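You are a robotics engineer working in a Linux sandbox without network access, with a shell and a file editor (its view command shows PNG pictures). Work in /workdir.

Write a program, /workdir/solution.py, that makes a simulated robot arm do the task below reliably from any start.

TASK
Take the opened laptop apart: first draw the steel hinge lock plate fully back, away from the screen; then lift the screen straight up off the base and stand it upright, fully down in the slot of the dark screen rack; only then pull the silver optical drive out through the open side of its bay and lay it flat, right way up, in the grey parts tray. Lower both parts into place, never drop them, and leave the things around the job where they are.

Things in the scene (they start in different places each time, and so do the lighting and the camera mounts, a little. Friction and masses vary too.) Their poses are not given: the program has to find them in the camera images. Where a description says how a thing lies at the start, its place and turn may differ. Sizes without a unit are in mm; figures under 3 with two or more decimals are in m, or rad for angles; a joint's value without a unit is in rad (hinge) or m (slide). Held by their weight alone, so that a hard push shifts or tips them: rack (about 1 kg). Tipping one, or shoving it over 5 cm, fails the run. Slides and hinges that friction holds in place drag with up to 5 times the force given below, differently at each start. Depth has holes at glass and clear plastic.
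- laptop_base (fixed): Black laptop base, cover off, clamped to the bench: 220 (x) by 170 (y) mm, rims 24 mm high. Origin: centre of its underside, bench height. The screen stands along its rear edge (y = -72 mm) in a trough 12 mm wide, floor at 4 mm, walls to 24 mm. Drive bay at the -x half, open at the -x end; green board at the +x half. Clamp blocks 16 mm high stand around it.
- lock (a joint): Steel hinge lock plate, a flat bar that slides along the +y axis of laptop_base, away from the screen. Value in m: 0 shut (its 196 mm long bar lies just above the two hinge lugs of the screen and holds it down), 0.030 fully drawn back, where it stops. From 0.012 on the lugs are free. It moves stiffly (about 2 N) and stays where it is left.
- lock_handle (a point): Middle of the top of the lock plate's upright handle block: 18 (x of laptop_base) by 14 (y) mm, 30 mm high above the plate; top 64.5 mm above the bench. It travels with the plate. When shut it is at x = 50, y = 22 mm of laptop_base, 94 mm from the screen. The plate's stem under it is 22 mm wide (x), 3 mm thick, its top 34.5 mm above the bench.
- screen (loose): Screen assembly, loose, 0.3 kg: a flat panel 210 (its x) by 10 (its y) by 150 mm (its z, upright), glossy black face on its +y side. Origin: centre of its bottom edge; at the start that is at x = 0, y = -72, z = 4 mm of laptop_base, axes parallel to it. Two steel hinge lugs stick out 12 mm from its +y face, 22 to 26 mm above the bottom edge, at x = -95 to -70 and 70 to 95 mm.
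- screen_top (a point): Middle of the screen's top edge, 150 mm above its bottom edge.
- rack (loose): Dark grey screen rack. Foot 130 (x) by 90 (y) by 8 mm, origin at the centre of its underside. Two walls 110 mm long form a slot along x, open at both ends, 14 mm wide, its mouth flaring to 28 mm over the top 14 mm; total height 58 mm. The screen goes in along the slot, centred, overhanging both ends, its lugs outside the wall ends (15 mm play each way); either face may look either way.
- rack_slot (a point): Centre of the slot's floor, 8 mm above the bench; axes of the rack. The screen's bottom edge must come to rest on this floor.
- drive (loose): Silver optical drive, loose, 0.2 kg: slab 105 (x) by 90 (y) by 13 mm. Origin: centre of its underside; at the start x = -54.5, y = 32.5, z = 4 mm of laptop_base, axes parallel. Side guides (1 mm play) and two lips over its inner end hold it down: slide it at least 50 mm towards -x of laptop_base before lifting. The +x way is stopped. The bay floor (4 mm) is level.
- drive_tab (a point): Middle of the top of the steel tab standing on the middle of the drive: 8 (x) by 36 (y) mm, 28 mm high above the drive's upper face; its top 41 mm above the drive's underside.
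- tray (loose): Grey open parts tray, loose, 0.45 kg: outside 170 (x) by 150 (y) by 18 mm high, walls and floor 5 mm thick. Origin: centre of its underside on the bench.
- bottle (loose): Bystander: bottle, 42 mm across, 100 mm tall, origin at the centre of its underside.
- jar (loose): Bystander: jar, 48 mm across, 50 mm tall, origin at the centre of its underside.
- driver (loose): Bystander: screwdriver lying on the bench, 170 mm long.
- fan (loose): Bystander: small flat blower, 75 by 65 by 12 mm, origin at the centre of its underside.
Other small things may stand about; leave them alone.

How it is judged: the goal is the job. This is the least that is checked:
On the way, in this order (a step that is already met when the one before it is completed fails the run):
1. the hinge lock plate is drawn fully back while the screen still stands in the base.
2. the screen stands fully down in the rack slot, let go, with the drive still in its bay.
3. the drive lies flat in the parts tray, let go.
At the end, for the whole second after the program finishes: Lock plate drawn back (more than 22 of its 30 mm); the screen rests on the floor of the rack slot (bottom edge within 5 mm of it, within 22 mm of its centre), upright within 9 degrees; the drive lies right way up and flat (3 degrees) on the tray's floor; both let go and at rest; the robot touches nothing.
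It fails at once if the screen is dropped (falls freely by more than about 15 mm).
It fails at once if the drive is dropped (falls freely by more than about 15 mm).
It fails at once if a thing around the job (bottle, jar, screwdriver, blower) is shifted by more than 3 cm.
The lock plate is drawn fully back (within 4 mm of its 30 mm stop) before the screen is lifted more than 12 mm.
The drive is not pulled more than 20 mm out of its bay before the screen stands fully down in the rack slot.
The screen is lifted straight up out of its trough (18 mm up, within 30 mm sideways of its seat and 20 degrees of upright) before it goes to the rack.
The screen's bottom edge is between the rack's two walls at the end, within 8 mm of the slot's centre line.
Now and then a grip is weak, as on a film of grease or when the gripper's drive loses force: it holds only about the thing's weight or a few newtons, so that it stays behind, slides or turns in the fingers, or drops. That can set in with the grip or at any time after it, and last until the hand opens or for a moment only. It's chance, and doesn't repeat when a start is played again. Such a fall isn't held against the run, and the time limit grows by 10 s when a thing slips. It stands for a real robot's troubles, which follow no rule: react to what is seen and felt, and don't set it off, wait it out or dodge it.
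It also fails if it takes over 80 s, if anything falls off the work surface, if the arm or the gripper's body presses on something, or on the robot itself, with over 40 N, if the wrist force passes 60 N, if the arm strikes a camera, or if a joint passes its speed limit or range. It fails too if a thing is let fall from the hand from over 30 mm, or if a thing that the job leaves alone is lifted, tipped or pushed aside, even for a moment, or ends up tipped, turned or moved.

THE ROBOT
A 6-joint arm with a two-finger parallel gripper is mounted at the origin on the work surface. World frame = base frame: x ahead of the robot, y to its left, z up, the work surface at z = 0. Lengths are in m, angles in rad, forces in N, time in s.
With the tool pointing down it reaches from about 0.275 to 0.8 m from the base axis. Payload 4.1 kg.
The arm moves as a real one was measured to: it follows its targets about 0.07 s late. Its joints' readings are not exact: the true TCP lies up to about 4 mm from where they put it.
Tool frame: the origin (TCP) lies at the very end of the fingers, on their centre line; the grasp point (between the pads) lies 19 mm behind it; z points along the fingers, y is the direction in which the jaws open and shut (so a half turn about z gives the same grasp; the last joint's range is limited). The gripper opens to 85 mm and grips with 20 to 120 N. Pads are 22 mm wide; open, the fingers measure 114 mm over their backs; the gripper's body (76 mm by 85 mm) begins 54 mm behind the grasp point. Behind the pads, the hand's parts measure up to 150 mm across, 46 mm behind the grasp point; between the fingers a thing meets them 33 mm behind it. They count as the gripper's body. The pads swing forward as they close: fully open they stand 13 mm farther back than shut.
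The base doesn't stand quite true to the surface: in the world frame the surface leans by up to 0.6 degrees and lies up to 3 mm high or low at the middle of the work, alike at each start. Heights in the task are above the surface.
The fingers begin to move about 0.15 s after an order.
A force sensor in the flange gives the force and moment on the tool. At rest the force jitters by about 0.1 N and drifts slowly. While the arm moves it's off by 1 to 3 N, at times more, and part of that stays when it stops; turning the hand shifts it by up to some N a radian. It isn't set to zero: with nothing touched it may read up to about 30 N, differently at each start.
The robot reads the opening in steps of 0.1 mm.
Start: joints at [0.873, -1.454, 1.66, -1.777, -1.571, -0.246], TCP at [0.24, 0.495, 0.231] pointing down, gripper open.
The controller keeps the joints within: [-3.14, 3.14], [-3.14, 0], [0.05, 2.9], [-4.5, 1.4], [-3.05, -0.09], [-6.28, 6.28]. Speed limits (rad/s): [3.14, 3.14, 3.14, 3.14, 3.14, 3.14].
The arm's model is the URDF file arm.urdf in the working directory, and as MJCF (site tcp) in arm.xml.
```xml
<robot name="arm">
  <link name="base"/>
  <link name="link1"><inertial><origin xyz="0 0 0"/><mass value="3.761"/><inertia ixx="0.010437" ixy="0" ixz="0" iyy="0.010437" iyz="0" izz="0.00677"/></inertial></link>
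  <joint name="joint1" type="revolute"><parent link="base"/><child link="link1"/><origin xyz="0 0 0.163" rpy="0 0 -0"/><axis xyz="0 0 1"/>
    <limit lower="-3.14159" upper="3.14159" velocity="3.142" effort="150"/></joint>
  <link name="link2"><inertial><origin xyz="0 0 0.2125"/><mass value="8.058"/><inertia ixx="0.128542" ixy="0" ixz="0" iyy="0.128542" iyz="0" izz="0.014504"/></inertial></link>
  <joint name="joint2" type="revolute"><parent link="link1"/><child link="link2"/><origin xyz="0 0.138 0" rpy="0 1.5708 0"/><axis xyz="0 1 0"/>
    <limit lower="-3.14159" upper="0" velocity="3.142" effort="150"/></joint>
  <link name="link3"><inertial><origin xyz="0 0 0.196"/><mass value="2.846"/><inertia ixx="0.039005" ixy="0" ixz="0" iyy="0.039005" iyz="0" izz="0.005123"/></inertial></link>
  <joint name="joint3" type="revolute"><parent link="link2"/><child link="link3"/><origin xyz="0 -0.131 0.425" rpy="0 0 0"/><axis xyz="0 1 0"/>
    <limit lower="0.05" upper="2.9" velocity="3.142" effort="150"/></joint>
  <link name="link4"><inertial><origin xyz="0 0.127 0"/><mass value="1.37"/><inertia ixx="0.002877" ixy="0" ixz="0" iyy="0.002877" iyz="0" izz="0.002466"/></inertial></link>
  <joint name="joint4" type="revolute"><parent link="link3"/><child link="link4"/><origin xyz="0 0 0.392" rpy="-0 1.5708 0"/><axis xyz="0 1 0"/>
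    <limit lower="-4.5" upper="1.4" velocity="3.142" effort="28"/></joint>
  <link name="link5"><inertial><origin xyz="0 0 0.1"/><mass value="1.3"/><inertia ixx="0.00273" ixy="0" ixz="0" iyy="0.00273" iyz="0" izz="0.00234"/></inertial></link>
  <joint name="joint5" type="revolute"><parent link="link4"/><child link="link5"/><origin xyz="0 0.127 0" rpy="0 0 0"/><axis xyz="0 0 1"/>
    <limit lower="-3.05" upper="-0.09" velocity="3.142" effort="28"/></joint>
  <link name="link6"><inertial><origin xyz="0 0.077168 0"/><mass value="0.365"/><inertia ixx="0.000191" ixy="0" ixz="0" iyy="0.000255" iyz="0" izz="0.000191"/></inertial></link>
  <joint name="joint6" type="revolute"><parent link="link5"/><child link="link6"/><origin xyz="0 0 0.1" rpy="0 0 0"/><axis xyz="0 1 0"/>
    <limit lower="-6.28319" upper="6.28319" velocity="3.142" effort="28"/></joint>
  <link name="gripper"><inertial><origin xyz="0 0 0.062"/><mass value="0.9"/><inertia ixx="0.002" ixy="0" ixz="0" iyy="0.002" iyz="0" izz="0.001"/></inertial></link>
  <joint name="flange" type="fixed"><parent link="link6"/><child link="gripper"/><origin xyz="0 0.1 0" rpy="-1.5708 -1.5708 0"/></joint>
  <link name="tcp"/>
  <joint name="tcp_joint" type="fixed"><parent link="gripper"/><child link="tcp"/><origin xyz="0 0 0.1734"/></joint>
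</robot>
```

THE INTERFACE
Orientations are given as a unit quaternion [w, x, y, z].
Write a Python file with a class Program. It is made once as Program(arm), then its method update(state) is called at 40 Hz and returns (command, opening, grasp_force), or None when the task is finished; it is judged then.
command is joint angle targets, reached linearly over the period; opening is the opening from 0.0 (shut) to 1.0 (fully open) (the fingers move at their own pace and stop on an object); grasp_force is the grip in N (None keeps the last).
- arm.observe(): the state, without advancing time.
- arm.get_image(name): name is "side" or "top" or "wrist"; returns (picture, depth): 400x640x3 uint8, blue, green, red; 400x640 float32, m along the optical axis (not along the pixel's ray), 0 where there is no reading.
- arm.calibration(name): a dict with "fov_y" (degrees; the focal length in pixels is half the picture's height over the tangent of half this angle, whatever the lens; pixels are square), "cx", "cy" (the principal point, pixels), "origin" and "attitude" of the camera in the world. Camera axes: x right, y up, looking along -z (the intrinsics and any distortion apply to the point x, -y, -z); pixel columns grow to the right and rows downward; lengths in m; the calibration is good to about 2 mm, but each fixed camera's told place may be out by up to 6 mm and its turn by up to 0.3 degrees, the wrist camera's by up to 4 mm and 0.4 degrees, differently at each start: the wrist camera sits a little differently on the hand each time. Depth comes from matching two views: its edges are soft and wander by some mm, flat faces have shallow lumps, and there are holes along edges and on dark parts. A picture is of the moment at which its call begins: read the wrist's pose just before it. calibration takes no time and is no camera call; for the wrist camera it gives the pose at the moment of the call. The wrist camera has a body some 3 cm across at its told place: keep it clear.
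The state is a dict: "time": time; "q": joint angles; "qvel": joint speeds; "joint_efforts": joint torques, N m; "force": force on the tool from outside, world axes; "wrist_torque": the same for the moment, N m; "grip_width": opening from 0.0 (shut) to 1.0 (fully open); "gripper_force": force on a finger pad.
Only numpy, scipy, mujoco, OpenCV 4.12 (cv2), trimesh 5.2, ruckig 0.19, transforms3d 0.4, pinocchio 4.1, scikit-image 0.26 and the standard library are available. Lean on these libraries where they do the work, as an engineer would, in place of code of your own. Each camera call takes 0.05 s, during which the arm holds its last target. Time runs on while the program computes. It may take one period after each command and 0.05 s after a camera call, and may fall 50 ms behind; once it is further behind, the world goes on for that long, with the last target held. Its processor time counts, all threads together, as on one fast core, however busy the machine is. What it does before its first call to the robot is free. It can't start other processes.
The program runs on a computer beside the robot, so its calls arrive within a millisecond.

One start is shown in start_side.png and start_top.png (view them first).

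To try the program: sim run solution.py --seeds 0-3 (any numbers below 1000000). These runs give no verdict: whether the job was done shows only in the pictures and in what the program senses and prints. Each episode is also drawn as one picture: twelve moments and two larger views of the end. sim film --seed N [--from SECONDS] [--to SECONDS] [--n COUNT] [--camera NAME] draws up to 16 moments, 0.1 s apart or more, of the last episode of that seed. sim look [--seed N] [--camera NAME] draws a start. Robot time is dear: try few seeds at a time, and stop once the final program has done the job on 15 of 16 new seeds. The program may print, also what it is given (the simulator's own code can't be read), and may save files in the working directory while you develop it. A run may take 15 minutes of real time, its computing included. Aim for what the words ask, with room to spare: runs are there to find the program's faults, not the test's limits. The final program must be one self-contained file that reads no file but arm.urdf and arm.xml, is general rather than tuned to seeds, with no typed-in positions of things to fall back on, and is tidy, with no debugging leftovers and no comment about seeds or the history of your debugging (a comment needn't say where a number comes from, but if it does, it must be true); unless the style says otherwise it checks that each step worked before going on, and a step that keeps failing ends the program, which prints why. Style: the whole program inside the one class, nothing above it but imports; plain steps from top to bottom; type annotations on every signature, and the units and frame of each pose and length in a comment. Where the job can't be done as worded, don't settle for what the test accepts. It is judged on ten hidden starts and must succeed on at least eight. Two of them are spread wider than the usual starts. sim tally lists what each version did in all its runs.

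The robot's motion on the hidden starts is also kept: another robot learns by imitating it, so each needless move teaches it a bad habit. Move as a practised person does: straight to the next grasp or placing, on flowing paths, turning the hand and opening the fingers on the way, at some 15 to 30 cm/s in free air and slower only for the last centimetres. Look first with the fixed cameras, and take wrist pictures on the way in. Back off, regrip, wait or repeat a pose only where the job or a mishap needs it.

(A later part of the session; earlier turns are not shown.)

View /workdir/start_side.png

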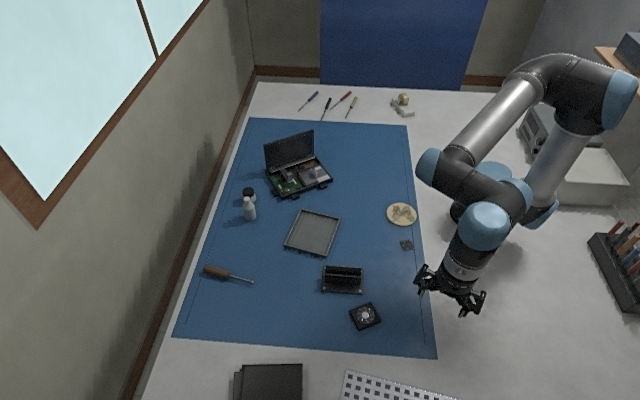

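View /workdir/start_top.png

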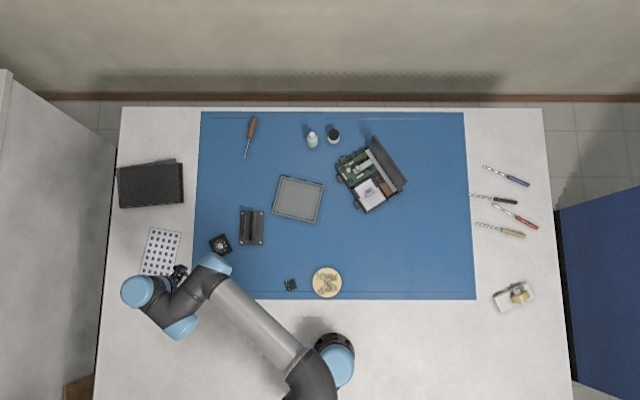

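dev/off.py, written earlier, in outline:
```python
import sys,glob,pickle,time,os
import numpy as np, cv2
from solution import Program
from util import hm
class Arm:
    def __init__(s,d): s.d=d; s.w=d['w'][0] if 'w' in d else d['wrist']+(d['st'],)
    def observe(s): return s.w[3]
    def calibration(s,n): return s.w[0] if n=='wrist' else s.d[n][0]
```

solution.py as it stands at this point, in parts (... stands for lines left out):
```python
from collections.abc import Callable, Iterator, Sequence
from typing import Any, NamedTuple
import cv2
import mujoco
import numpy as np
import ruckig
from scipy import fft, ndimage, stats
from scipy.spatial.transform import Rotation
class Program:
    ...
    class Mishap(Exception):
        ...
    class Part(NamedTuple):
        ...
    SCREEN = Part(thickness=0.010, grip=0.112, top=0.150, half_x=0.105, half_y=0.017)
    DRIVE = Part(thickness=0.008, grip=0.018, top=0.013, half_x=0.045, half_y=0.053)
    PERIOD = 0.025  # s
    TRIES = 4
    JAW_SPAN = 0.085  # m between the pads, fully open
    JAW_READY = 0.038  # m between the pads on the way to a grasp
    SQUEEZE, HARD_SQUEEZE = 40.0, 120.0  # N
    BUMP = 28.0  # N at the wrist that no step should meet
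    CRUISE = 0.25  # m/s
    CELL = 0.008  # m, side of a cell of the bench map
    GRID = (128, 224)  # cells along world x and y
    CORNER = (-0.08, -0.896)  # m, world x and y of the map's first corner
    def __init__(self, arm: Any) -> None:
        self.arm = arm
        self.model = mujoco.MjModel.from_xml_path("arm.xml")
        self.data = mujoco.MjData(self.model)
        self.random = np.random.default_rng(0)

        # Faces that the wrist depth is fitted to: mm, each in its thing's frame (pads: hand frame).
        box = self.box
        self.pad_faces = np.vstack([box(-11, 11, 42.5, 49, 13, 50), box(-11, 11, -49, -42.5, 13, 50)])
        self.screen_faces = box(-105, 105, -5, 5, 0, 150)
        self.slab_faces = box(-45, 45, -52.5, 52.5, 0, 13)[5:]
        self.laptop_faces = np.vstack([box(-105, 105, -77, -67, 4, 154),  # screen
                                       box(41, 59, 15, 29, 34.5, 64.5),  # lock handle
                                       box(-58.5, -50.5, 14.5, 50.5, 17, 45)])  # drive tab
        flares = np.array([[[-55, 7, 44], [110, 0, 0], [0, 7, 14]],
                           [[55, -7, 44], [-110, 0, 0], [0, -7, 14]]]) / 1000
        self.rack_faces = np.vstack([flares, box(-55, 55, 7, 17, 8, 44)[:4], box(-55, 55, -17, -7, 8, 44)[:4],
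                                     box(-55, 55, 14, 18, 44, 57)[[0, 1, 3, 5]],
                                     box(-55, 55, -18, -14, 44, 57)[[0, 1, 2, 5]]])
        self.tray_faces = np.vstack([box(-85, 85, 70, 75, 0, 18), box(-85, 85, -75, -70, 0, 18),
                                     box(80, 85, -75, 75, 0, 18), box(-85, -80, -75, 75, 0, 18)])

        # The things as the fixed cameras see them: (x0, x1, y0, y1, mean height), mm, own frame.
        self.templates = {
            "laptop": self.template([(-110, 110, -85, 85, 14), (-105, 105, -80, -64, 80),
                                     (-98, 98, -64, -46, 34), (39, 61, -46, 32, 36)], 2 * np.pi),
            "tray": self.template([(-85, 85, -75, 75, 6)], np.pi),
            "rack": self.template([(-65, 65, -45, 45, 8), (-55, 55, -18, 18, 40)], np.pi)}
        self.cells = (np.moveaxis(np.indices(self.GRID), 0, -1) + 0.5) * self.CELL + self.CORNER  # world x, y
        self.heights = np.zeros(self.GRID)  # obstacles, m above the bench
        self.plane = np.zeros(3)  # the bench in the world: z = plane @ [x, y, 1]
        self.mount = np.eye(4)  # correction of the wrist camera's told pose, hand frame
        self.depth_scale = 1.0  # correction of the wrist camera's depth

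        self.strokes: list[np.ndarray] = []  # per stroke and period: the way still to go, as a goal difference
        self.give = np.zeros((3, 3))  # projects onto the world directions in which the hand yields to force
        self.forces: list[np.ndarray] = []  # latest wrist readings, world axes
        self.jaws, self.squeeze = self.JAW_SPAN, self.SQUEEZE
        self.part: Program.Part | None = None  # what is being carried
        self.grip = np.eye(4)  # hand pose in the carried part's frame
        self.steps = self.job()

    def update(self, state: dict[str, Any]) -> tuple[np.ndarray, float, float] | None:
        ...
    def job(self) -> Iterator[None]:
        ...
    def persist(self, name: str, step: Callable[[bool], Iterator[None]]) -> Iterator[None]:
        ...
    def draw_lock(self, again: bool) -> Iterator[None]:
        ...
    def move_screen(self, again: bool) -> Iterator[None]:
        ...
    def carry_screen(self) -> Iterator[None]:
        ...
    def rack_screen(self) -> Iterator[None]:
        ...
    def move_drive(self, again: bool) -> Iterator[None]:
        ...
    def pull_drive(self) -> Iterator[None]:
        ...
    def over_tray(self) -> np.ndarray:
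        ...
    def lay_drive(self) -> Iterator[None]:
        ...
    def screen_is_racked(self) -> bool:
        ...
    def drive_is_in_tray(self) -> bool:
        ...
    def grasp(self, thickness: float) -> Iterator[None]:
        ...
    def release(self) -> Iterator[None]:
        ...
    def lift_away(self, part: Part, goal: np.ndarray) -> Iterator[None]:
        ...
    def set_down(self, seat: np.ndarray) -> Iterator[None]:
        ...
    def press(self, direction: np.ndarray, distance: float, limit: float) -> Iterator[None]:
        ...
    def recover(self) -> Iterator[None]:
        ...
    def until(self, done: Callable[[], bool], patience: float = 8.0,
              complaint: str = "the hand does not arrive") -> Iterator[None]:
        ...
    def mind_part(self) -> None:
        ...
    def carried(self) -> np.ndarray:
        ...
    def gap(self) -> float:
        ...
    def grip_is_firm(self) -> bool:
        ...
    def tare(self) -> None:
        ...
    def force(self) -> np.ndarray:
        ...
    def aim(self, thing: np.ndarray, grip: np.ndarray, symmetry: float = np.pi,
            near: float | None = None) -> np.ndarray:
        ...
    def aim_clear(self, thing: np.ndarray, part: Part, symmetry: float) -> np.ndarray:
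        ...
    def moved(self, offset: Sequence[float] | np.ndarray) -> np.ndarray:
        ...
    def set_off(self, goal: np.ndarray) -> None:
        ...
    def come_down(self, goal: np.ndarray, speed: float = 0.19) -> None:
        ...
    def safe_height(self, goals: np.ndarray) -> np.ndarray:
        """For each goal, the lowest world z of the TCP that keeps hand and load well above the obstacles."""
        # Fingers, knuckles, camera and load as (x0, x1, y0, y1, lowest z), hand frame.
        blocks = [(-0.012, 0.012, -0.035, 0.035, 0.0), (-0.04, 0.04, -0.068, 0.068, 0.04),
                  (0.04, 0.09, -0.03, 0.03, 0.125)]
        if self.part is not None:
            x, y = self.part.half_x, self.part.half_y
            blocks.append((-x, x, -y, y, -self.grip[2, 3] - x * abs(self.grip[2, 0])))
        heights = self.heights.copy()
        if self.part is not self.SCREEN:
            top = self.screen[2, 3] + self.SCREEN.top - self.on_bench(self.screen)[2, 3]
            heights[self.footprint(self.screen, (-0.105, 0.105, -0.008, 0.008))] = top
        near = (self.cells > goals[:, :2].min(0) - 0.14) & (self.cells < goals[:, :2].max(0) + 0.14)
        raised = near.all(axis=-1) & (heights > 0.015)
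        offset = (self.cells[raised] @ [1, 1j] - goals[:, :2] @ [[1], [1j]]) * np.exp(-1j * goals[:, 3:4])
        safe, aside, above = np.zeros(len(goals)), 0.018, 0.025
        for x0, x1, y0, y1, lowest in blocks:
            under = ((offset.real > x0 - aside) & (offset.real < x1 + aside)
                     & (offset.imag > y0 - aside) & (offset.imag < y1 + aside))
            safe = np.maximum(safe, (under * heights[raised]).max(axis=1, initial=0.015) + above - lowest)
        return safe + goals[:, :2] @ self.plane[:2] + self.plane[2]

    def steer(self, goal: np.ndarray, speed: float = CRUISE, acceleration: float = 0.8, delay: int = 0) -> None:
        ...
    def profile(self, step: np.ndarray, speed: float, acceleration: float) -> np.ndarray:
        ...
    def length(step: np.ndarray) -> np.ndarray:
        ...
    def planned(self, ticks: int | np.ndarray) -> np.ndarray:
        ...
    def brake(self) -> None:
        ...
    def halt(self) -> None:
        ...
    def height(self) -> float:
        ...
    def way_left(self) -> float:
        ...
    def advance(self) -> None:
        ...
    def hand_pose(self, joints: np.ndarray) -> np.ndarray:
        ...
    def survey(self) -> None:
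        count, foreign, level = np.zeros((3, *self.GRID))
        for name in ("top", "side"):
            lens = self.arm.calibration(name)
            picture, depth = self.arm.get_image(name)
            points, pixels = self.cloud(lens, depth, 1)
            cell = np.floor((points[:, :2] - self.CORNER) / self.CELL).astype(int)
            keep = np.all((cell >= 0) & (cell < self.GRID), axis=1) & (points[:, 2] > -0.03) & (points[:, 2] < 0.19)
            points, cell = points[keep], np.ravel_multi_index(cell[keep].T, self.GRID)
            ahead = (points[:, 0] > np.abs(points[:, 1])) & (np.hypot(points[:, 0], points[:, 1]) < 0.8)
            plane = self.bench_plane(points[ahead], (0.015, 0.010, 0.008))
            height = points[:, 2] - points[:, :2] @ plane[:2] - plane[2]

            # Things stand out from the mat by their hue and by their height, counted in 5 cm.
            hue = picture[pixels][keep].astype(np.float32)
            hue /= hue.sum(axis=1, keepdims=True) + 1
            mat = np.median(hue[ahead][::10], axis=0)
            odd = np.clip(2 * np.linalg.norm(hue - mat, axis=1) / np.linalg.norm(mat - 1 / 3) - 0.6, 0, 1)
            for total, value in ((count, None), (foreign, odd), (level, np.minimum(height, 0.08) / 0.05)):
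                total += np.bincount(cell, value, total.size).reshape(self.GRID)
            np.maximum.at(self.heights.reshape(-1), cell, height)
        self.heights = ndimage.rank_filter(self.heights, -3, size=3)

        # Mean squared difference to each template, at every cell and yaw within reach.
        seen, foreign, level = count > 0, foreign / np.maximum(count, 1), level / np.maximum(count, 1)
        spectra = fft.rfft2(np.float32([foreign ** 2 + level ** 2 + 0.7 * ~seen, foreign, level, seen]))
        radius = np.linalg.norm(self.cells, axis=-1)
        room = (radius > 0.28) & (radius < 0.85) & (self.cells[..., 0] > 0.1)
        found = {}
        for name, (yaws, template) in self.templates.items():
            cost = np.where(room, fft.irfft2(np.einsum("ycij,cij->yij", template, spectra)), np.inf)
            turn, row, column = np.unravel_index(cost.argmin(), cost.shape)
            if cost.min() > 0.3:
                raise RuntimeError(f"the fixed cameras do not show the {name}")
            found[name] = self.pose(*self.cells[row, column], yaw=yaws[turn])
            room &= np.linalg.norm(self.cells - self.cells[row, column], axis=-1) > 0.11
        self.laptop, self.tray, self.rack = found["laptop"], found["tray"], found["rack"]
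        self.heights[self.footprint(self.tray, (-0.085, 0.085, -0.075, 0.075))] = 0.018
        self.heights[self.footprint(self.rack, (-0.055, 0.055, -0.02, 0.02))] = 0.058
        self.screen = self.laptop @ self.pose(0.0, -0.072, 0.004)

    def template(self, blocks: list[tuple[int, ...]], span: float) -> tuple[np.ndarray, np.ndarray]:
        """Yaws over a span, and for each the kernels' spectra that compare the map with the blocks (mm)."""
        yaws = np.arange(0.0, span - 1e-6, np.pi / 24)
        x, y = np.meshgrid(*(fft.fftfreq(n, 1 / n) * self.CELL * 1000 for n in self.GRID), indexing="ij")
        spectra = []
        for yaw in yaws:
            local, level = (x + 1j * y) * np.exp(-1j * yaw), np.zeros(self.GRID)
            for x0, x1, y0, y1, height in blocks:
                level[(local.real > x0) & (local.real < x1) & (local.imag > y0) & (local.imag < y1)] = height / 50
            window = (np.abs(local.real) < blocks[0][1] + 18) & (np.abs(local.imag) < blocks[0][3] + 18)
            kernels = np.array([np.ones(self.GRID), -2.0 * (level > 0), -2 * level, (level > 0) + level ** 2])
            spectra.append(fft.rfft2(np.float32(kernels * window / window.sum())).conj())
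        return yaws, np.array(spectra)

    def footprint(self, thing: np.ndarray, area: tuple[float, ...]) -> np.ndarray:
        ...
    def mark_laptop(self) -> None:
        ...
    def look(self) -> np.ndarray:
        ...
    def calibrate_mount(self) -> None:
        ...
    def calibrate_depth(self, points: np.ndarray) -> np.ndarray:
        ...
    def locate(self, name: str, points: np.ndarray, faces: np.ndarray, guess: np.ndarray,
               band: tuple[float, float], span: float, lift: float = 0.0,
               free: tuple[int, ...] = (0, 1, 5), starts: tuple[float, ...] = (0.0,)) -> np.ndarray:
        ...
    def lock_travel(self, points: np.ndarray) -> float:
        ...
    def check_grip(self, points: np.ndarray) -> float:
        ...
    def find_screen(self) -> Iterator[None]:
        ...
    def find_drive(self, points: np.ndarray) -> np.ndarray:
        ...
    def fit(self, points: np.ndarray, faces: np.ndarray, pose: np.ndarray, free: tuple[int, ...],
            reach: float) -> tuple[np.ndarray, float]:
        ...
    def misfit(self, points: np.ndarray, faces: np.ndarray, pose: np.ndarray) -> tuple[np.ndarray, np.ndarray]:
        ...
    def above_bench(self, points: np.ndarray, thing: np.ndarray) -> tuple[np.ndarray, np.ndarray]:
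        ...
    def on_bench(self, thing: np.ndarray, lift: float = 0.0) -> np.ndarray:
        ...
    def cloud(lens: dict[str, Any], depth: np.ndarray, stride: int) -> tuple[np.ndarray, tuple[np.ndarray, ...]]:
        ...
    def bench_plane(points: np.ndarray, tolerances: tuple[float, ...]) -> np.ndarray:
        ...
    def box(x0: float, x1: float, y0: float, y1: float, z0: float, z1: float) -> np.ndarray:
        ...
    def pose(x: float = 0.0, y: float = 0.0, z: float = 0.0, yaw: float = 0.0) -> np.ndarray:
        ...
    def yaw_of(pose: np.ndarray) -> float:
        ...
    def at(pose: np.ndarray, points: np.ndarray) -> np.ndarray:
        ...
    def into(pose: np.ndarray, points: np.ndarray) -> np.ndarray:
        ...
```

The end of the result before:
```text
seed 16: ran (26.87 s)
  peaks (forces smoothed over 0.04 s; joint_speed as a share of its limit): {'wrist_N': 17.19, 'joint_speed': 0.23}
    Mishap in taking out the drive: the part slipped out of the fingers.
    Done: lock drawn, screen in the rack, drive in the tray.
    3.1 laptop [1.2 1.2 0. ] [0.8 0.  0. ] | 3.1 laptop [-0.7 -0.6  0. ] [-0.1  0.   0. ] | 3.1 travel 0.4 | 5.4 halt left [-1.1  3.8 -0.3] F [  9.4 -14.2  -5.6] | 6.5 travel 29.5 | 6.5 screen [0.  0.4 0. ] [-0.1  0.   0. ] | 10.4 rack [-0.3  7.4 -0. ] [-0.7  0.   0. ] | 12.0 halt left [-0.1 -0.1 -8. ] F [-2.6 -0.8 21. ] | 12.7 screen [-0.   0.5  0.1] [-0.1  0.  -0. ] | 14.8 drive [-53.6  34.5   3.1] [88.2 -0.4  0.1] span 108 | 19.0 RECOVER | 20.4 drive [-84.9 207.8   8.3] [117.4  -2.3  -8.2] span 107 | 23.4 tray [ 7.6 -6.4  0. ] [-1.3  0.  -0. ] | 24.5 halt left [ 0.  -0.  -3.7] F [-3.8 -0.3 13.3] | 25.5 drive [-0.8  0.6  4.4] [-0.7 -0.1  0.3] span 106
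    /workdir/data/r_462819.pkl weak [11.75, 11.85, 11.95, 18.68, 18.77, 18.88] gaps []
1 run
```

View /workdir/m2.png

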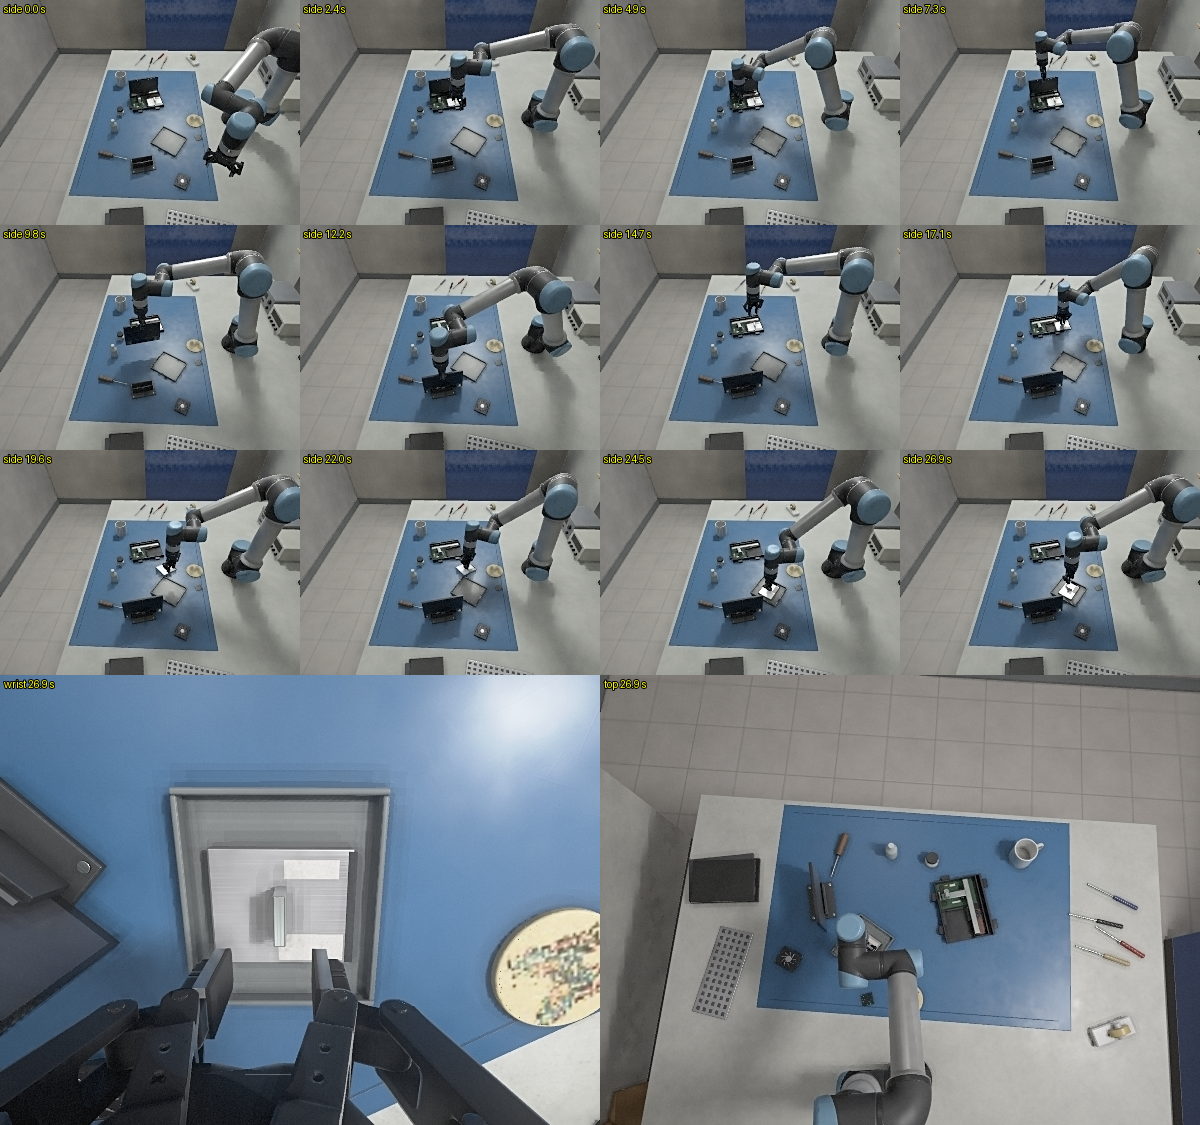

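```bash
cd /workdir; python - <<'E'
s=open('solution.py').read()
def rep(a,b):
    global s
    assert s.count(a)==1,(s.count(a),a); s=s.replace(a,b)
rep("""            if cost.min() > 0.3:
                raise RuntimeError(f"the fixed cameras do not show the {name}")
""","")
rep("""        blocks = [(-0.012, 0.012, -0.035, 0.035, 0.0),""","""        fingers = max(self.jaws, self.JAW_READY) / 2 + 0.016
        blocks = [(-0.012, 0.012, -fingers, fingers, 0.0),""")
open('solution.py','w').write(s)
E
cat > dev/v9.py <<'E'
from off import *
import solution
from scipy import fft
C=[]
_w=np.where
class F:
    rfft2=staticmethod(fft.rfft2); fftfreq=staticmethod(fft.fftfreq)
    @staticmethod
    def irfft2(x): r=fft.irfft2(x); C.append(r); return r
solution.fft=F
for f in sorted(glob.glob('data/r_*'),key=os.path.getmtime):
    d=pickle.load(open(f,'rb')); a=Arm(d); p=Program(a); C.clear(); p.survey(); o=f[7:13]
    r=np.linalg.norm(p.cells,axis=-1); room=(r>.28)&(r<.85)&(p.cells[...,0]>.1)
    for c,k in zip(C,p.templates):
        T=getattr(p,k); c=c.min(0); b=c[room].min(); room&=np.linalg.norm(p.cells-T[:2,3],axis=-1)>.11; c=_w(room,c,9); i=np.unravel_index(c.argmin(),c.shape)
        o+=' | %s (%.2f %.2f %4.0f) %.2f/%.2f @(%.2f %.2f)'%(k[0],*T[:2,3],np.degrees(p.nearest if 0 else (p.yaw_of(T)+np.pi/2)%np.pi-np.pi/2),b,c.min(),*p.cells[i])
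    print(o)
E
python dev/v9.py
```

```text
542164 | l (0.52 -0.20  -30) 0.16/0.35 @(0.53 0.64) | t (0.56 0.04  -45) 0.05/0.22 @(0.38 0.60) | r (0.67 0.19   -8) 0.10/0.38 @(0.28 0.03)
358943 | l (0.57 -0.13    8) 0.18/0.35 @(0.56 0.64) | t (0.48 0.37    8) 0.04/0.23 @(0.38 0.60) | r (0.63 0.13   -8) 0.14/0.40 @(0.28 0.03)
612608 | l (0.52 -0.24  -15) 0.17/0.32 @(0.63 0.28) | t (0.63 0.27   83) 0.04/0.22 @(0.37 0.60) | r (0.66 -0.02   15) 0.10/0.38 @(0.28 0.02)
384461 | l (0.64 -0.20   -8) 0.20/0.35 @(0.56 0.64) | t (0.52 0.30   52) 0.05/0.23 @(0.38 0.60) | r (0.50 0.08   -8) 0.19/0.40 @(0.28 0.03)
471839 | l (0.61 -0.24    8) 0.19/0.34 @(0.60 0.04) | t (0.62 0.04   -8) 0.03/0.22 @(0.39 0.60) | r (0.52 0.20    8) 0.10/0.34 @(0.28 0.02)
476294 | l (0.59 -0.26  -38) 0.17/0.34 @(0.52 0.16) | t (0.52 0.16    0) 0.03/0.23 @(0.38 0.60) | r (0.52 0.40    8) 0.09/0.39 @(0.28 0.03)
745116 | l (0.56 -0.24   -8) 0.22/0.34 @(0.54 0.64) | t (0.61 0.19   30) 0.04/0.23 @(0.36 0.61) | r (0.48 0.36    8) 0.09/0.39 @(0.28 0.02)
349319 | l (0.60 -0.20    8) 0.19/0.35 @(0.54 -0.61) | t (0.63 0.36   52) 0.03/0.23 @(0.56 -0.60) | r (0.52 0.10    0) 0.13/0.37 @(0.28 0.02)
471626 | l (0.52 -0.20    8) 0.19/0.36 @(0.55 0.64) | t (0.64 0.15  -53) 0.04/0.23 @(0.39 0.60) | r (0.60 0.37    8) 0.10/0.35 @(0.28 0.03)
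671981 | l (0.62 -0.24    8) 0.21/0.35 @(0.56 0.63) | t (0.45 0.25    8) 0.04/0.22 @(0.37 0.60) | r (0.48 0.05    0) 0.19/0.36 @(0.31 0.38)
552344 | l (0.59 -0.14   -8) 0.22/0.33 @(0.60 0.16) | t (0.61 0.17   83) 0.05/0.21 @(0.28 0.44) | r (0.57 0.40   -8) 0.13/0.28 @(0.30 0.47)
718586 | l (0.54 -0.19   -8) 0.19/0.35 @(0.55 -0.60) | t (0.45 0.10  -83) 0.05/0.23 @(0.53 -0.60) | r (0.62 0.30   -8) 0.15/0.34 @(0.40 0.44)
736903 | l (0.56 -0.19  -30) 0.19/0.36 @(0.55 0.64) | t (0.52 0.28   38) 0.06/0.22 @(0.37 0.61) | r (0.56 0.04   15) 0.27/0.38 @(0.28 0.03)
437780 | l (0.47 -0.32   -8) 0.21/0.35 @(0.46 0.20) | t (0.45 0.20    0) 0.05/0.23 @(0.38 0.60) | r (0.53 0.03    8) 0.17/0.39 @(0.28 0.02)
679272 | l (0.64 -0.17   38) 0.22/0.35 @(0.56 0.64) | t (0.59 0.24   45) 0.06/0.23 @(0.37 0.60) | r (0.67 0.07    0) 0.12/0.36 @(0.77 -0.32)
442174 | l (0.54 -0.23    8) 0.22/0.34 @(0.60 0.32) | t (0.58 0.32   30) 0.06/0.23 @(0.39 0.61) | r (0.67 -0.03   15) 0.17/0.37 @(0.32 0.42)
462819 | l (0.58 -0.16   15) 0.21/0.36 @(0.56 0.64) | t (0.43 0.18  -30) 0.05/0.24 @(0.59 -0.61) | r (0.57 0.34   15) 0.13/0.31 @(0.33 0.45)
```

```bash
cd /workdir; cat > dev/v10.py <<'E'
from off import *
rows=[]
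for k,ctr in(('736903',None),('384461',None),('671981',None),('552344',(.3,.47))):
    d=pickle.load(open(f'data/r_{k}.pkl','rb')); a=Arm(d); p=Program(a); p.survey(); c=p.rack[:2,3] if ctr is None else np.array(ctr); row=[];M=[]
    for n in('top','side'):
        P,px=p.cloud(d[n][0],d[n][2],1); hue=d[n][1][px].astype(float); hue/=hue.sum(1,keepdims=True)+1
        ah=(P[:,0]>abs(P[:,1]))&(np.hypot(P[:,0],P[:,1])<.8)&(abs(P[:,2])<.03); pl=p.bench_plane(P[ah],(.015,.01,.008)); h=P[:,2]-P[:,:2]@pl[:2]-pl[2]
        mat=np.median(hue[ah],0); odd=np.clip(2*np.linalg.norm(hue-mat,axis=1)/np.linalg.norm(mat-1/3)-.6,0,1)
        ij=np.floor((P[:,:2]-c)/.008+16).astype(int); ok=((ij>=0)&(ij<32)).all(1)&(h<.19); idx=ij[ok]@[32,1]; N=np.bincount(idx,None,1024).reshape(32,32)
        for v,hi in((odd,1),(h,.06)): row.append(cv2.resize(hm(np.bincount(idx,v[ok],1024).reshape(32,32)/np.maximum(N,1),N>0,0,hi),None,fx=8,fy=8,interpolation=0))
    rows.append(np.hstack(row))
cv2.imwrite('m.png',np.vstack(rows))
E
python dev/v10.py
```

View /workdir/m.png

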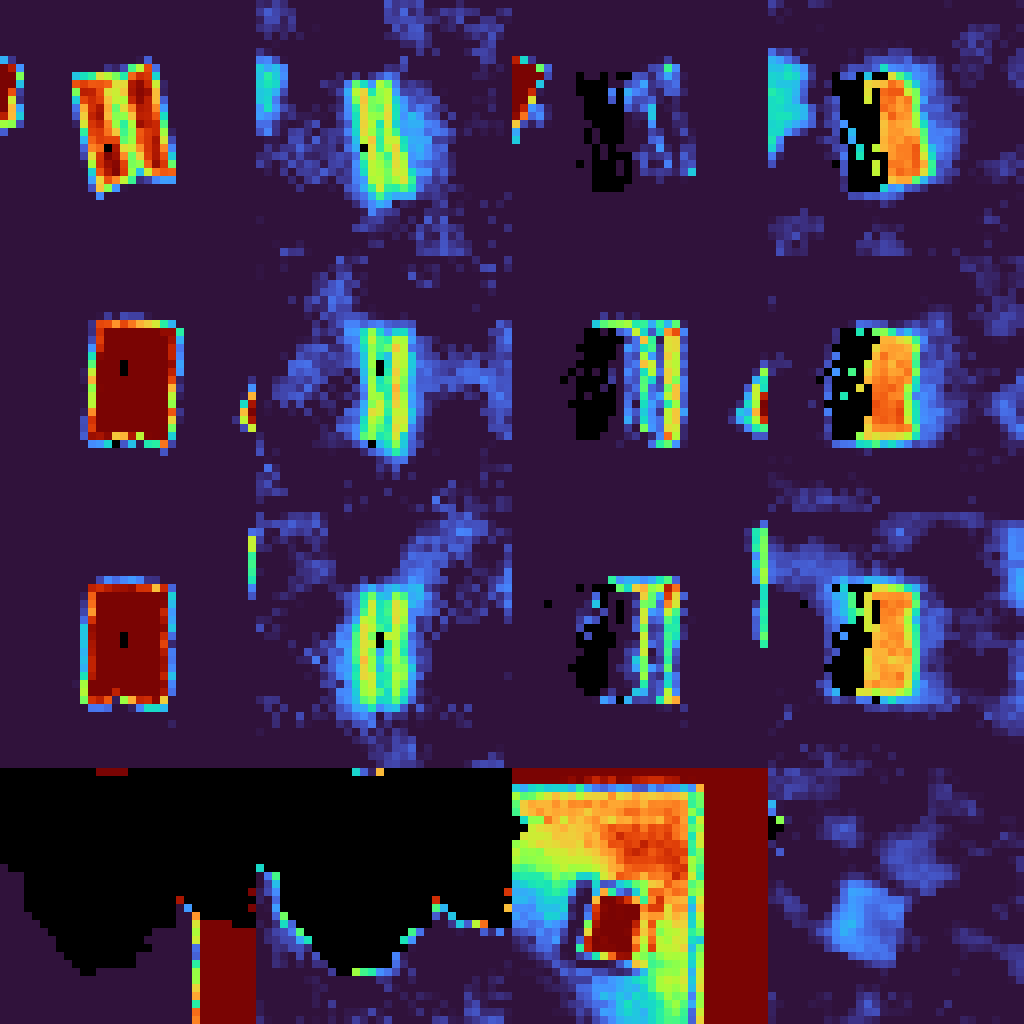

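```bash
cd /workdir; cat > dev/v11.py <<'E'
from off import *
from scipy import fft
import types
src=open('solution.py').read()
D=[pickle.load(open(f,'rb')) for f in sorted(glob.glob('data/r_*'),key=os.path.getmtime)]
for d in D: d['w']=d['w'][:1]; d['log']=None
def variant(sw,unit,clip,raised,unseen=.7):
    s=src.replace("(count, None), (foreign, odd), (level, np.minimum(height, 0.08) / 0.05)",f"(count, W), (foreign, W*np.maximum(odd,{raised}*np.clip(height/.01-1,0,1))), (level, W*np.minimum(height, {clip}) / {unit})")
    s=s.replace("            for total, value in",f"            W=np.full(len(height),1. if name=='top' else {sw})\n            for total, value in").replace("np.maximum(count, 1)","np.maximum(count, 1e-3)").replace("height / 50",f"min(height,{clip*1000}) / {unit*1000}").replace("0.7 * ~seen",f"{unseen} * ~seen")
    s=s.replace("            found[name] =","            self.cost=getattr(self,'cost',[])+[cost]\n            found[name] =")
    m=types.ModuleType('x'); exec(s,m.__dict__); p=m.Program(None); R=[]
    for d in D:
        p.arm=Arm(d); p.heights[:]=0; p.cost=[]; p.survey(); r=[]
        for c,k in zip(p.cost,p.templates):
            T=getattr(p,k); c=c.min(0); r+=[c.min(),c[np.linalg.norm(p.cells-T[:2,3],axis=-1)>.11].min()]
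        R.append(r)
    R=np.array(R); print((sw,unit,clip,raised,unseen),*['%s worst %.2f rival %.2f (%.2f)'%(k,R[:,2*i].max(),R[:,2*i+1].min(),R[:,2*i].max()/R[:,2*i+1].min()) for i,k in enumerate('ltr')],sep=' | ')
for v in[(1,.05,.08,0),(1,.05,.08,1),(.3,.05,.08,1),(.3,.035,.06,1),(.3,.03,.05,1),(.1,.03,.05,1),(1,.03,.05,1),(.3,.03,.05,0)]: variant(*v)
E
python dev/v11.py
```

```text
(1, 0.05, 0.08, 0, 0.7) | l worst 0.22 rival 0.32 (0.69) | t worst 0.06 rival 0.21 (0.29) | r worst 0.27 rival 0.28 (0.94)
(1, 0.05, 0.08, 1, 0.7) | l worst 0.23 rival 0.31 (0.72) | t worst 0.06 rival 0.21 (0.28) | r worst 0.13 rival 0.28 (0.48)
(0.3, 0.05, 0.08, 1, 0.7) | l worst 0.23 rival 0.31 (0.76) | t worst 0.05 rival 0.21 (0.25) | r worst 0.12 rival 0.28 (0.42)
(0.3, 0.035, 0.06, 1, 0.7) | l worst 0.26 rival 0.39 (0.68) | t worst 0.06 rival 0.22 (0.27) | r worst 0.14 rival 0.39 (0.37)
(0.3, 0.03, 0.05, 1, 0.7) | l worst 0.27 rival 0.44 (0.62) | t worst 0.06 rival 0.23 (0.28) | r worst 0.16 rival 0.46 (0.34)
(0.1, 0.03, 0.05, 1, 0.7) | l worst 0.28 rival 0.44 (0.64) | t worst 0.07 rival 0.24 (0.29) | r worst 0.17 rival 0.47 (0.36)
(1, 0.03, 0.05, 1, 0.7) | l worst 0.26 rival 0.44 (0.59) | t worst 0.07 rival 0.22 (0.30) | r worst 0.18 rival 0.45 (0.39)
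(0.3, 0.03, 0.05, 0, 0.7) | l worst 0.27 rival 0.44 (0.61) | t worst 0.06 rival 0.23 (0.28) | r worst 0.26 rival 0.46 (0.56)
```

```bash
cd /workdir; python - <<'E'
s=open('solution.py').read()
def rep(a,b):
    global s
    assert s.count(a)==1,(s.count(a),a); s=s.replace(a,b)
rep("""            # Things stand out from the mat by their hue and by their height, counted in 5 cm.
""","""            # A point is foreign to the mat by its hue or its height; its level counts in 3 cm, up to 5 cm.
""")
rep("""            odd = np.clip(2 * np.linalg.norm(hue - mat, axis=1) / np.linalg.norm(mat - 1 / 3) - 0.6, 0, 1)
""","""            odd = 2 * np.linalg.norm(hue - mat, axis=1) / np.linalg.norm(mat - 1 / 3) - 0.6
            odd = np.clip(np.maximum(odd, height / 0.01 - 1), 0, 1)
""")
rep("np.minimum(height, 0.08) / 0.05","np.minimum(height, 0.05) / 0.03")
rep("= height / 50","= height / 30")
rep("(-105, 105, -80, -64, 80)","(-105, 105, -80, -64, 50)")
rep("(x0, x1, y0, y1, mean height)","(x0, x1, y0, y1, height up to 50)")
open('solution.py','w').write(s)
E
cat > dev/v12.py <<'E'
from off import *
for f in sorted(glob.glob('data/r_*'),key=os.path.getmtime):
    d=pickle.load(open(f,'rb')); a=Arm(d); p=Program(a); p.calibrate_mount(); p.survey(); a.w=d['w'][1]
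    L=p.locate('l',p.look(),p.laptop_faces,p.laptop,(.038,.16),.12); e=np.linalg.inv(p.laptop)@L; o=[*e[:2,3]*1e3,np.degrees(p.yaw_of(e))]
    a.w=d['w'][4]
    try: R=p.locate('r',p.look(),p.rack_faces,p.rack,(.012,.065),.085,starts=(-.014,0,.014)); e=np.linalg.inv(p.rack)@R; o+=[*e[:2,3]*1e3,np.degrees(p.yaw_of(e))]
    except Exception as x: pass
    print(f[7:13],np.round(o,1))
E
python dev/v12.py; sed -n 85,330p solution.py
```

```text
542164 [ 3.2  8.2 -2.1  2.8  2.9 -1.4]
358943 [ 2.   4.5 -4.6  3.7 -4.4 -8.2]
612608 [-5.9  9.2 -0.1 -3.9  4.4 -1.8]
384461 [ 0.5 -2.2  6.9  1.2  1.9 -3.5]
471839 [-7.1  1.9 -0.1 -4.1  0.8 -3.5]
476294 [ 0.4  6.4  3.9 -2.7  1.   2.3]
745116 [-3.9  5.3  4.  -8.4 -5.   0.7]
349319 [-7.7  5.2  2.4 -8.2 -2.   2.3]
471626 [-4.1 -2.2  4.4 -4.5 -6.1  0.7]
671981 [ 1.1 11.8 -3.5 -1.2  3.5 -2.1]
552344 [-9.5  8.   5.5 -1.1  0.3 -1.2]
718586 [-7.5 -0.8  6.8  0.5 -6.8 -3. ]
736903 [-4.9  2.5  4.3 -8.5 -5.3 -2.3]
437780 [ 2.4 -2.6 -3.7 -2.2 -1.8  1.2]
679272 [-2.7 11.4  0.8 -4.1 -2.3  0.5]
442174 [-0.8 -3.4 -3.9 -4.6 -1.4  4.4]
462819 [ 1.2  1.2  0.8  0.1  7.  -0.7]
        self.forces: list[np.ndarray] = []  # latest wrist readings, world axes
        self.jaws, self.squeeze = self.JAW_SPAN, self.SQUEEZE
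        self.part: Program.Part | None = None  # what is being carried
        self.grip = np.eye(4)  # hand pose in the carried part's frame
        self.steps = self.job()

    def update(self, state: dict[str, Any]) -> tuple[np.ndarray, float, float] | None:
        self.state = state
        self.hand = self.hand_pose(state["q"])
        self.forces = self.forces[-5:] + [np.array(state["force"])]
        try:
            next(self.steps)
            self.advance()
        except StopIteration:
            print("Done: lock drawn, screen in the rack, drive in the tray.")
            return None
        except RuntimeError as reason:
            print(f"Stopped: {reason}.")
            return None
        return self.joints, self.jaws / self.JAW_SPAN, self.squeeze

    # The job. Each step ends by setting off for the next and checks its own result on the way.

    def job(self) -> Iterator[None]:
        self.joints = np.array(self.state["q"])
        self.goal = np.r_[self.hand[:3, 3], Rotation.from_matrix(self.hand[:3, :3]).as_euler("ZYX")]
        self.tare()
        self.calibrate_mount()
        self.survey()
        yield from self.persist("drawing the lock", self.draw_lock)
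        yield from self.persist("racking the screen", self.move_screen)
        yield from self.persist("taking out the drive", self.move_drive)

    def persist(self, name: str, step: Callable[[bool], Iterator[None]]) -> Iterator[None]:
        """Runs a step, which is told whether it is a repeat, until it works or the tries run out."""
        for attempt in range(self.TRIES):
            try:
                yield from step(attempt > 0)
                return
            except self.Mishap as mishap:
                print(f"Mishap in {name}: {mishap}.")
            yield from self.recover()
        raise RuntimeError(f"{name} failed {self.TRIES} times")

    def draw_lock(self, again: bool) -> Iterator[None]:
        # Head for a point over the handle (laptop frame), the camera facing away from the robot.
        outward = np.arctan2(self.laptop[1, 3], self.laptop[0, 3])
        self.set_off(self.aim(self.laptop @ self.pose(0.050, 0.022), self.pose(z=0.17), near=outward))
        yield from self.until(lambda: self.way_left() < 0.07 and self.height() > self.goal[2] - 0.01)
        points = self.look()
        self.laptop = self.locate("laptop", points, self.laptop_faces, self.laptop, (0.038, 0.16), 0.12)
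        points = self.calibrate_depth(points)
        self.laptop = self.locate("laptop", points, self.laptop_faces, self.laptop, (0.038, 0.16), 0.12)
        self.mark_laptop()

        # Close on the handle 1 mm towards its free side, and draw it until the stop is felt.
        travel = self.lock_travel(points)
        self.come_down(self.aim(self.laptop @ self.pose(0.050, 0.023 + travel), self.pose(z=0.043)))
        yield from self.grasp(0.014)
        back = self.laptop[:3, 1]
        self.give = np.eye(3) - np.outer(back, back)
        self.steer(self.moved(back * max(0.026 - travel, 0.0)), 0.07)
        yield from self.press(back, 0.008, 16.0)
        yield from self.release()

        # On the way to the screen, see that the lock is fully back.
        self.set_off(self.aim(self.screen, self.pose(z=0.175)))
        yield from self.until(lambda: self.way_left() < 0.09)
        points = self.look()
        travel = self.lock_travel(points)
        if travel < 0.0265:
            raise self.Mishap(f"the lock is back only {travel * 1000:.0f} mm")
        self.screen = self.locate("screen", points, self.screen_faces, self.screen, (0.07, 0.16), 0.08,
                                  lift=0.004, free=(1, 5))

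    def move_screen(self, again: bool) -> Iterator[None]:
        if again and self.part is None:
            yield from self.find_screen()
        if self.part is not None or not self.screen_is_racked():
            yield from self.carry_screen()
            yield from self.rack_screen()

        # On the way to the drive, see that the screen stands fully down in the slot.
        self.drive = self.laptop @ self.pose(-0.0545, 0.0325, 0.004, np.pi / 2)
        self.set_off(self.aim_clear(self.drive, self.DRIVE, np.pi) + [0, 0, 0.1, 0, 0, 0])
        yield from self.until(lambda: self.height() > self.screen[2, 3] + 0.15)
        self.screen = self.locate("screen", self.look(), self.screen_faces, self.screen, (0.07, 0.22), 0.06,
                                  lift=0.008, free=(1, 2, 4, 5))
        if not self.screen_is_racked():
            raise self.Mishap("the screen is not fully down in the slot")

    def carry_screen(self) -> Iterator[None]:
        """Lifts the screen straight up and brings it near the rack, which is then located closely."""
        # Right over the rack the screen hides it, so a try that starts there looks from beside it (rack frame).
        aside = np.linalg.norm(self.screen[:2, 3] - self.rack[:2, 3]) < 0.15
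        goal = self.aim(self.on_bench(self.rack), self.pose(-0.04, 0.10, 0.2) if aside else self.pose(z=0.2))
        if self.part is None:
            self.come_down(self.aim(self.screen, self.pose(z=self.SCREEN.grip)))
            yield from self.grasp(self.SCREEN.thickness)
            yield from self.lift_away(self.SCREEN, goal)
        else:
            self.check_grip(self.look())
            self.set_off(goal)
        yield from self.until(lambda: self.way_left() < (0.005 if aside else 0.12)
                              and self.height() > self.goal[2] - 0.02)
        points = self.look()
        lacking = goal[2] + self.check_grip(points) - self.goal[2]
        self.steer(self.moved([0.0, 0.0, max(lacking, 0.0)]))
        self.rack = self.locate("rack", points, self.rack_faces, self.rack, (0.012, 0.065), 0.085,
                                starts=(-0.014, 0.0, 0.014))

    def rack_screen(self) -> Iterator[None]:
        """Lowers the screen into the slot, minding how it hangs until shortly before the floor."""
        seat = self.rack @ self.pose(z=0.008)
        above_seat = seat @ self.pose(z=0.005)
        self.come_down(self.aim(above_seat, self.grip), 0.09)
        yield from self.until(lambda: self.height() < self.goal[2] + 0.06)
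        self.tare()
        self.give = np.outer(seat[:3, 1], seat[:3, 1])
        yield from self.until(lambda: self.height() < self.goal[2] + 0.035 or self.force()[2] > 10.0)
        if self.force()[2] < 10.0 and self.check_grip(self.look()):
            self.steer(self.aim(above_seat, self.grip))
        yield from self.set_down(seat)
        self.screen = seat

    def move_drive(self, again: bool) -> Iterator[None]:
        if self.part is None:
            if again:
                self.set_off(self.aim(self.on_bench(self.drive), self.pose(-0.05, 0.0, 0.22)))
            yield from self.until(lambda: not self.strokes if again else self.way_left() < 0.04)
            self.drive = self.find_drive(self.look())
            if self.drive_is_in_tray():
                return
            yield from self.pull_drive()
        else:
            self.check_grip(self.look())
            self.set_off(self.over_tray())
        yield from self.lay_drive()

        # Draw clear and see that the drive lies flat in the tray.
        self.steer(self.moved([0.0, 0.0, 0.08]), 0.2)
        yield from self.until(lambda: not self.strokes)
        self.drive = self.find_drive(self.look())
        if not self.drive_is_in_tray():
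            raise self.Mishap("the drive does not lie flat in the tray")

    def pull_drive(self) -> Iterator[None]:
        """Grips the tab, slides the drive out from under its lips and lifts it towards the tray."""
        x, y, z = self.into(self.laptop, self.drive[:3, 3])
        in_bay = -0.160 < x < -0.045 and abs(y - 0.0325) < 0.008 and z < 0.010
        if in_bay:
            self.drive = self.laptop @ self.pose(x - 0.001, y, 0.004, np.pi / 2)
        self.come_down(self.aim(self.drive, self.pose(z=self.DRIVE.grip)))
        yield from self.grasp(self.DRIVE.thickness)
        if in_bay:
            out = -self.laptop[:3, 0]
            self.give = np.eye(3) - np.outer(out, out)
            self.steer(self.moved(out * max(x + 0.117, 0.0)), 0.11)
            yield from self.until(lambda: np.linalg.norm(self.goal[:3] - self.planned(0)[:3]) < 0.002)
            if self.gap() > self.DRIVE.thickness + 0.006:
                raise self.Mishap("the drive forced the jaws apart")
        yield from self.lift_away(self.DRIVE, self.over_tray())

    def over_tray(self) -> np.ndarray:
        """The goal 7 cm above the drive's place in the tray."""
        seat = self.on_bench(self.tray, 0.005)
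        return self.aim_clear(seat, self.DRIVE, np.pi / 2) + [0, 0, 0.07, 0, 0, 0]

    def lay_drive(self) -> Iterator[None]:
        """Lowers the drive into the tray, which is located closely on the way down."""
        yield from self.until(lambda: self.way_left() < 0.12 and self.height() > self.goal[2] - 0.02)
        self.tray = self.on_bench(self.tray)
        self.come_down(self.aim(self.tray @ self.pose(z=0.035), self.grip, np.pi / 2), 0.18)
        yield from self.until(lambda: self.way_left() < 0.015 and self.height() < self.goal[2] + 0.055)
        points = self.look()
        self.check_grip(points)
        self.tray = self.locate("tray", points, self.tray_faces, self.tray, (0.009, 0.025), 0.11)
        seat = self.tray @ self.pose(z=0.005)
        goal = self.aim(seat @ self.pose(z=0.005), self.grip, np.pi / 2)
        self.steer(np.r_[goal[:2], self.goal[2], goal[3:]])
        yield from self.until(lambda: self.planned(0)[2] < self.goal[2] + 0.015)
        self.steer(goal, 0.07, 0.5)
        self.tare()
        yield from self.set_down(seat)

    def screen_is_racked(self) -> bool:
        # The rack's frame: middle of the bottom edge against the slot's floor, and the lean.
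        screen = np.linalg.inv(self.rack) @ self.screen
        offset = np.abs(screen[:3, 3] - [0.0, 0.0, 0.008])
        return bool(np.all(offset < [0.018, 0.006, 0.004]) and screen[2, 2] > np.cos(0.12))

    def drive_is_in_tray(self) -> bool:
        # The tray's frame: on the floor, between the walls, and level.
        drive = np.linalg.inv(self.tray) @ self.drive
        offset = np.abs(drive[:3, 3] - [0.0, 0.0, 0.005])
        return bool(np.all(offset < [0.038, 0.028, 0.003]) and drive[2, 2] > np.cos(0.04))

    # Handling

    def grasp(self, thickness: float) -> Iterator[None]:
        """Closes the jaws as the hand arrives; checks the gap (m) and the force between the pads."""
        self.jaws = self.JAW_READY
        yield from self.until(lambda: self.height() < self.goal[2] + 0.012)
        self.jaws = 0.0
        yield from self.until(lambda: not self.strokes)
        self.tare()
        self.give = np.outer(self.hand[:3, 1], self.hand[:3, 1])
        yield from self.until(self.grip_is_firm, 0.8, "the grip is weak or empty")
        if abs(self.gap() - thickness) > 0.003:
            raise self.Mishap(f"the jaws closed to {self.gap() * 1000:.0f} mm")

    def release(self) -> Iterator[None]:
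        gap = self.gap()
        self.jaws, self.squeeze, self.part = self.JAW_READY, self.SQUEEZE, None
        self.give = np.zeros((3, 3))
        yield from self.until(lambda: self.gap() > min(gap + 0.005, self.JAW_READY - 0.002), 2.0, "the jaws stay shut")

    def lift_away(self, part: Part, goal: np.ndarray) -> Iterator[None]:
        """Sets off with the gripped part, and puts it back if it is seen not to come along."""
        self.part, self.grip = part, self.pose(z=part.grip)
        home = self.goal.copy()
        self.set_off(goal)
        yield from self.until(lambda: self.height() > home[2] + 0.008)
        if self.check_grip(self.look()) > 0.003 or not self.grip_is_firm():
            self.brake()
            yield from self.until(lambda: not self.strokes)
            slide = self.check_grip(self.look())
            self.steer(np.r_[home[:2], min(home[2] + slide + 0.004, self.goal[2]), home[3:]], 0.06)
            yield from self.press(np.array([0.0, 0.0, -1.0]), 0.007, 7.0)
            yield from self.release()
            raise self.Mishap("the part slipped as it was lifted")
        yield from self.until(lambda: self.height() > home[2] + 0.025)
        self.give = np.zeros((3, 3))

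    def set_down(self, seat: np.ndarray) -> Iterator[None]:
        """Ends the descent by touch and lets go, if the part's underside is then at the seat's height."""
        yield from self.press(-seat[:3, 2], 0.010, 5.0)
        if self.into(seat, self.carried()[:3, 3])[2] > 0.0035:
            self.check_grip(self.look())
            if self.into(seat, self.carried()[:3, 3])[2] > 0.0035:
                raise self.Mishap("the part met something above its place")
        yield from self.release()

    def press(self, direction: np.ndarray, distance: float, limit: float) -> Iterator[None]:
        """Runs out the present move, then creeps on (world direction, m) until it meets the limit (N)."""
        yield from self.until(lambda: (self.goal[:3] - self.planned(0)[:3]) @ direction < 0.002
```

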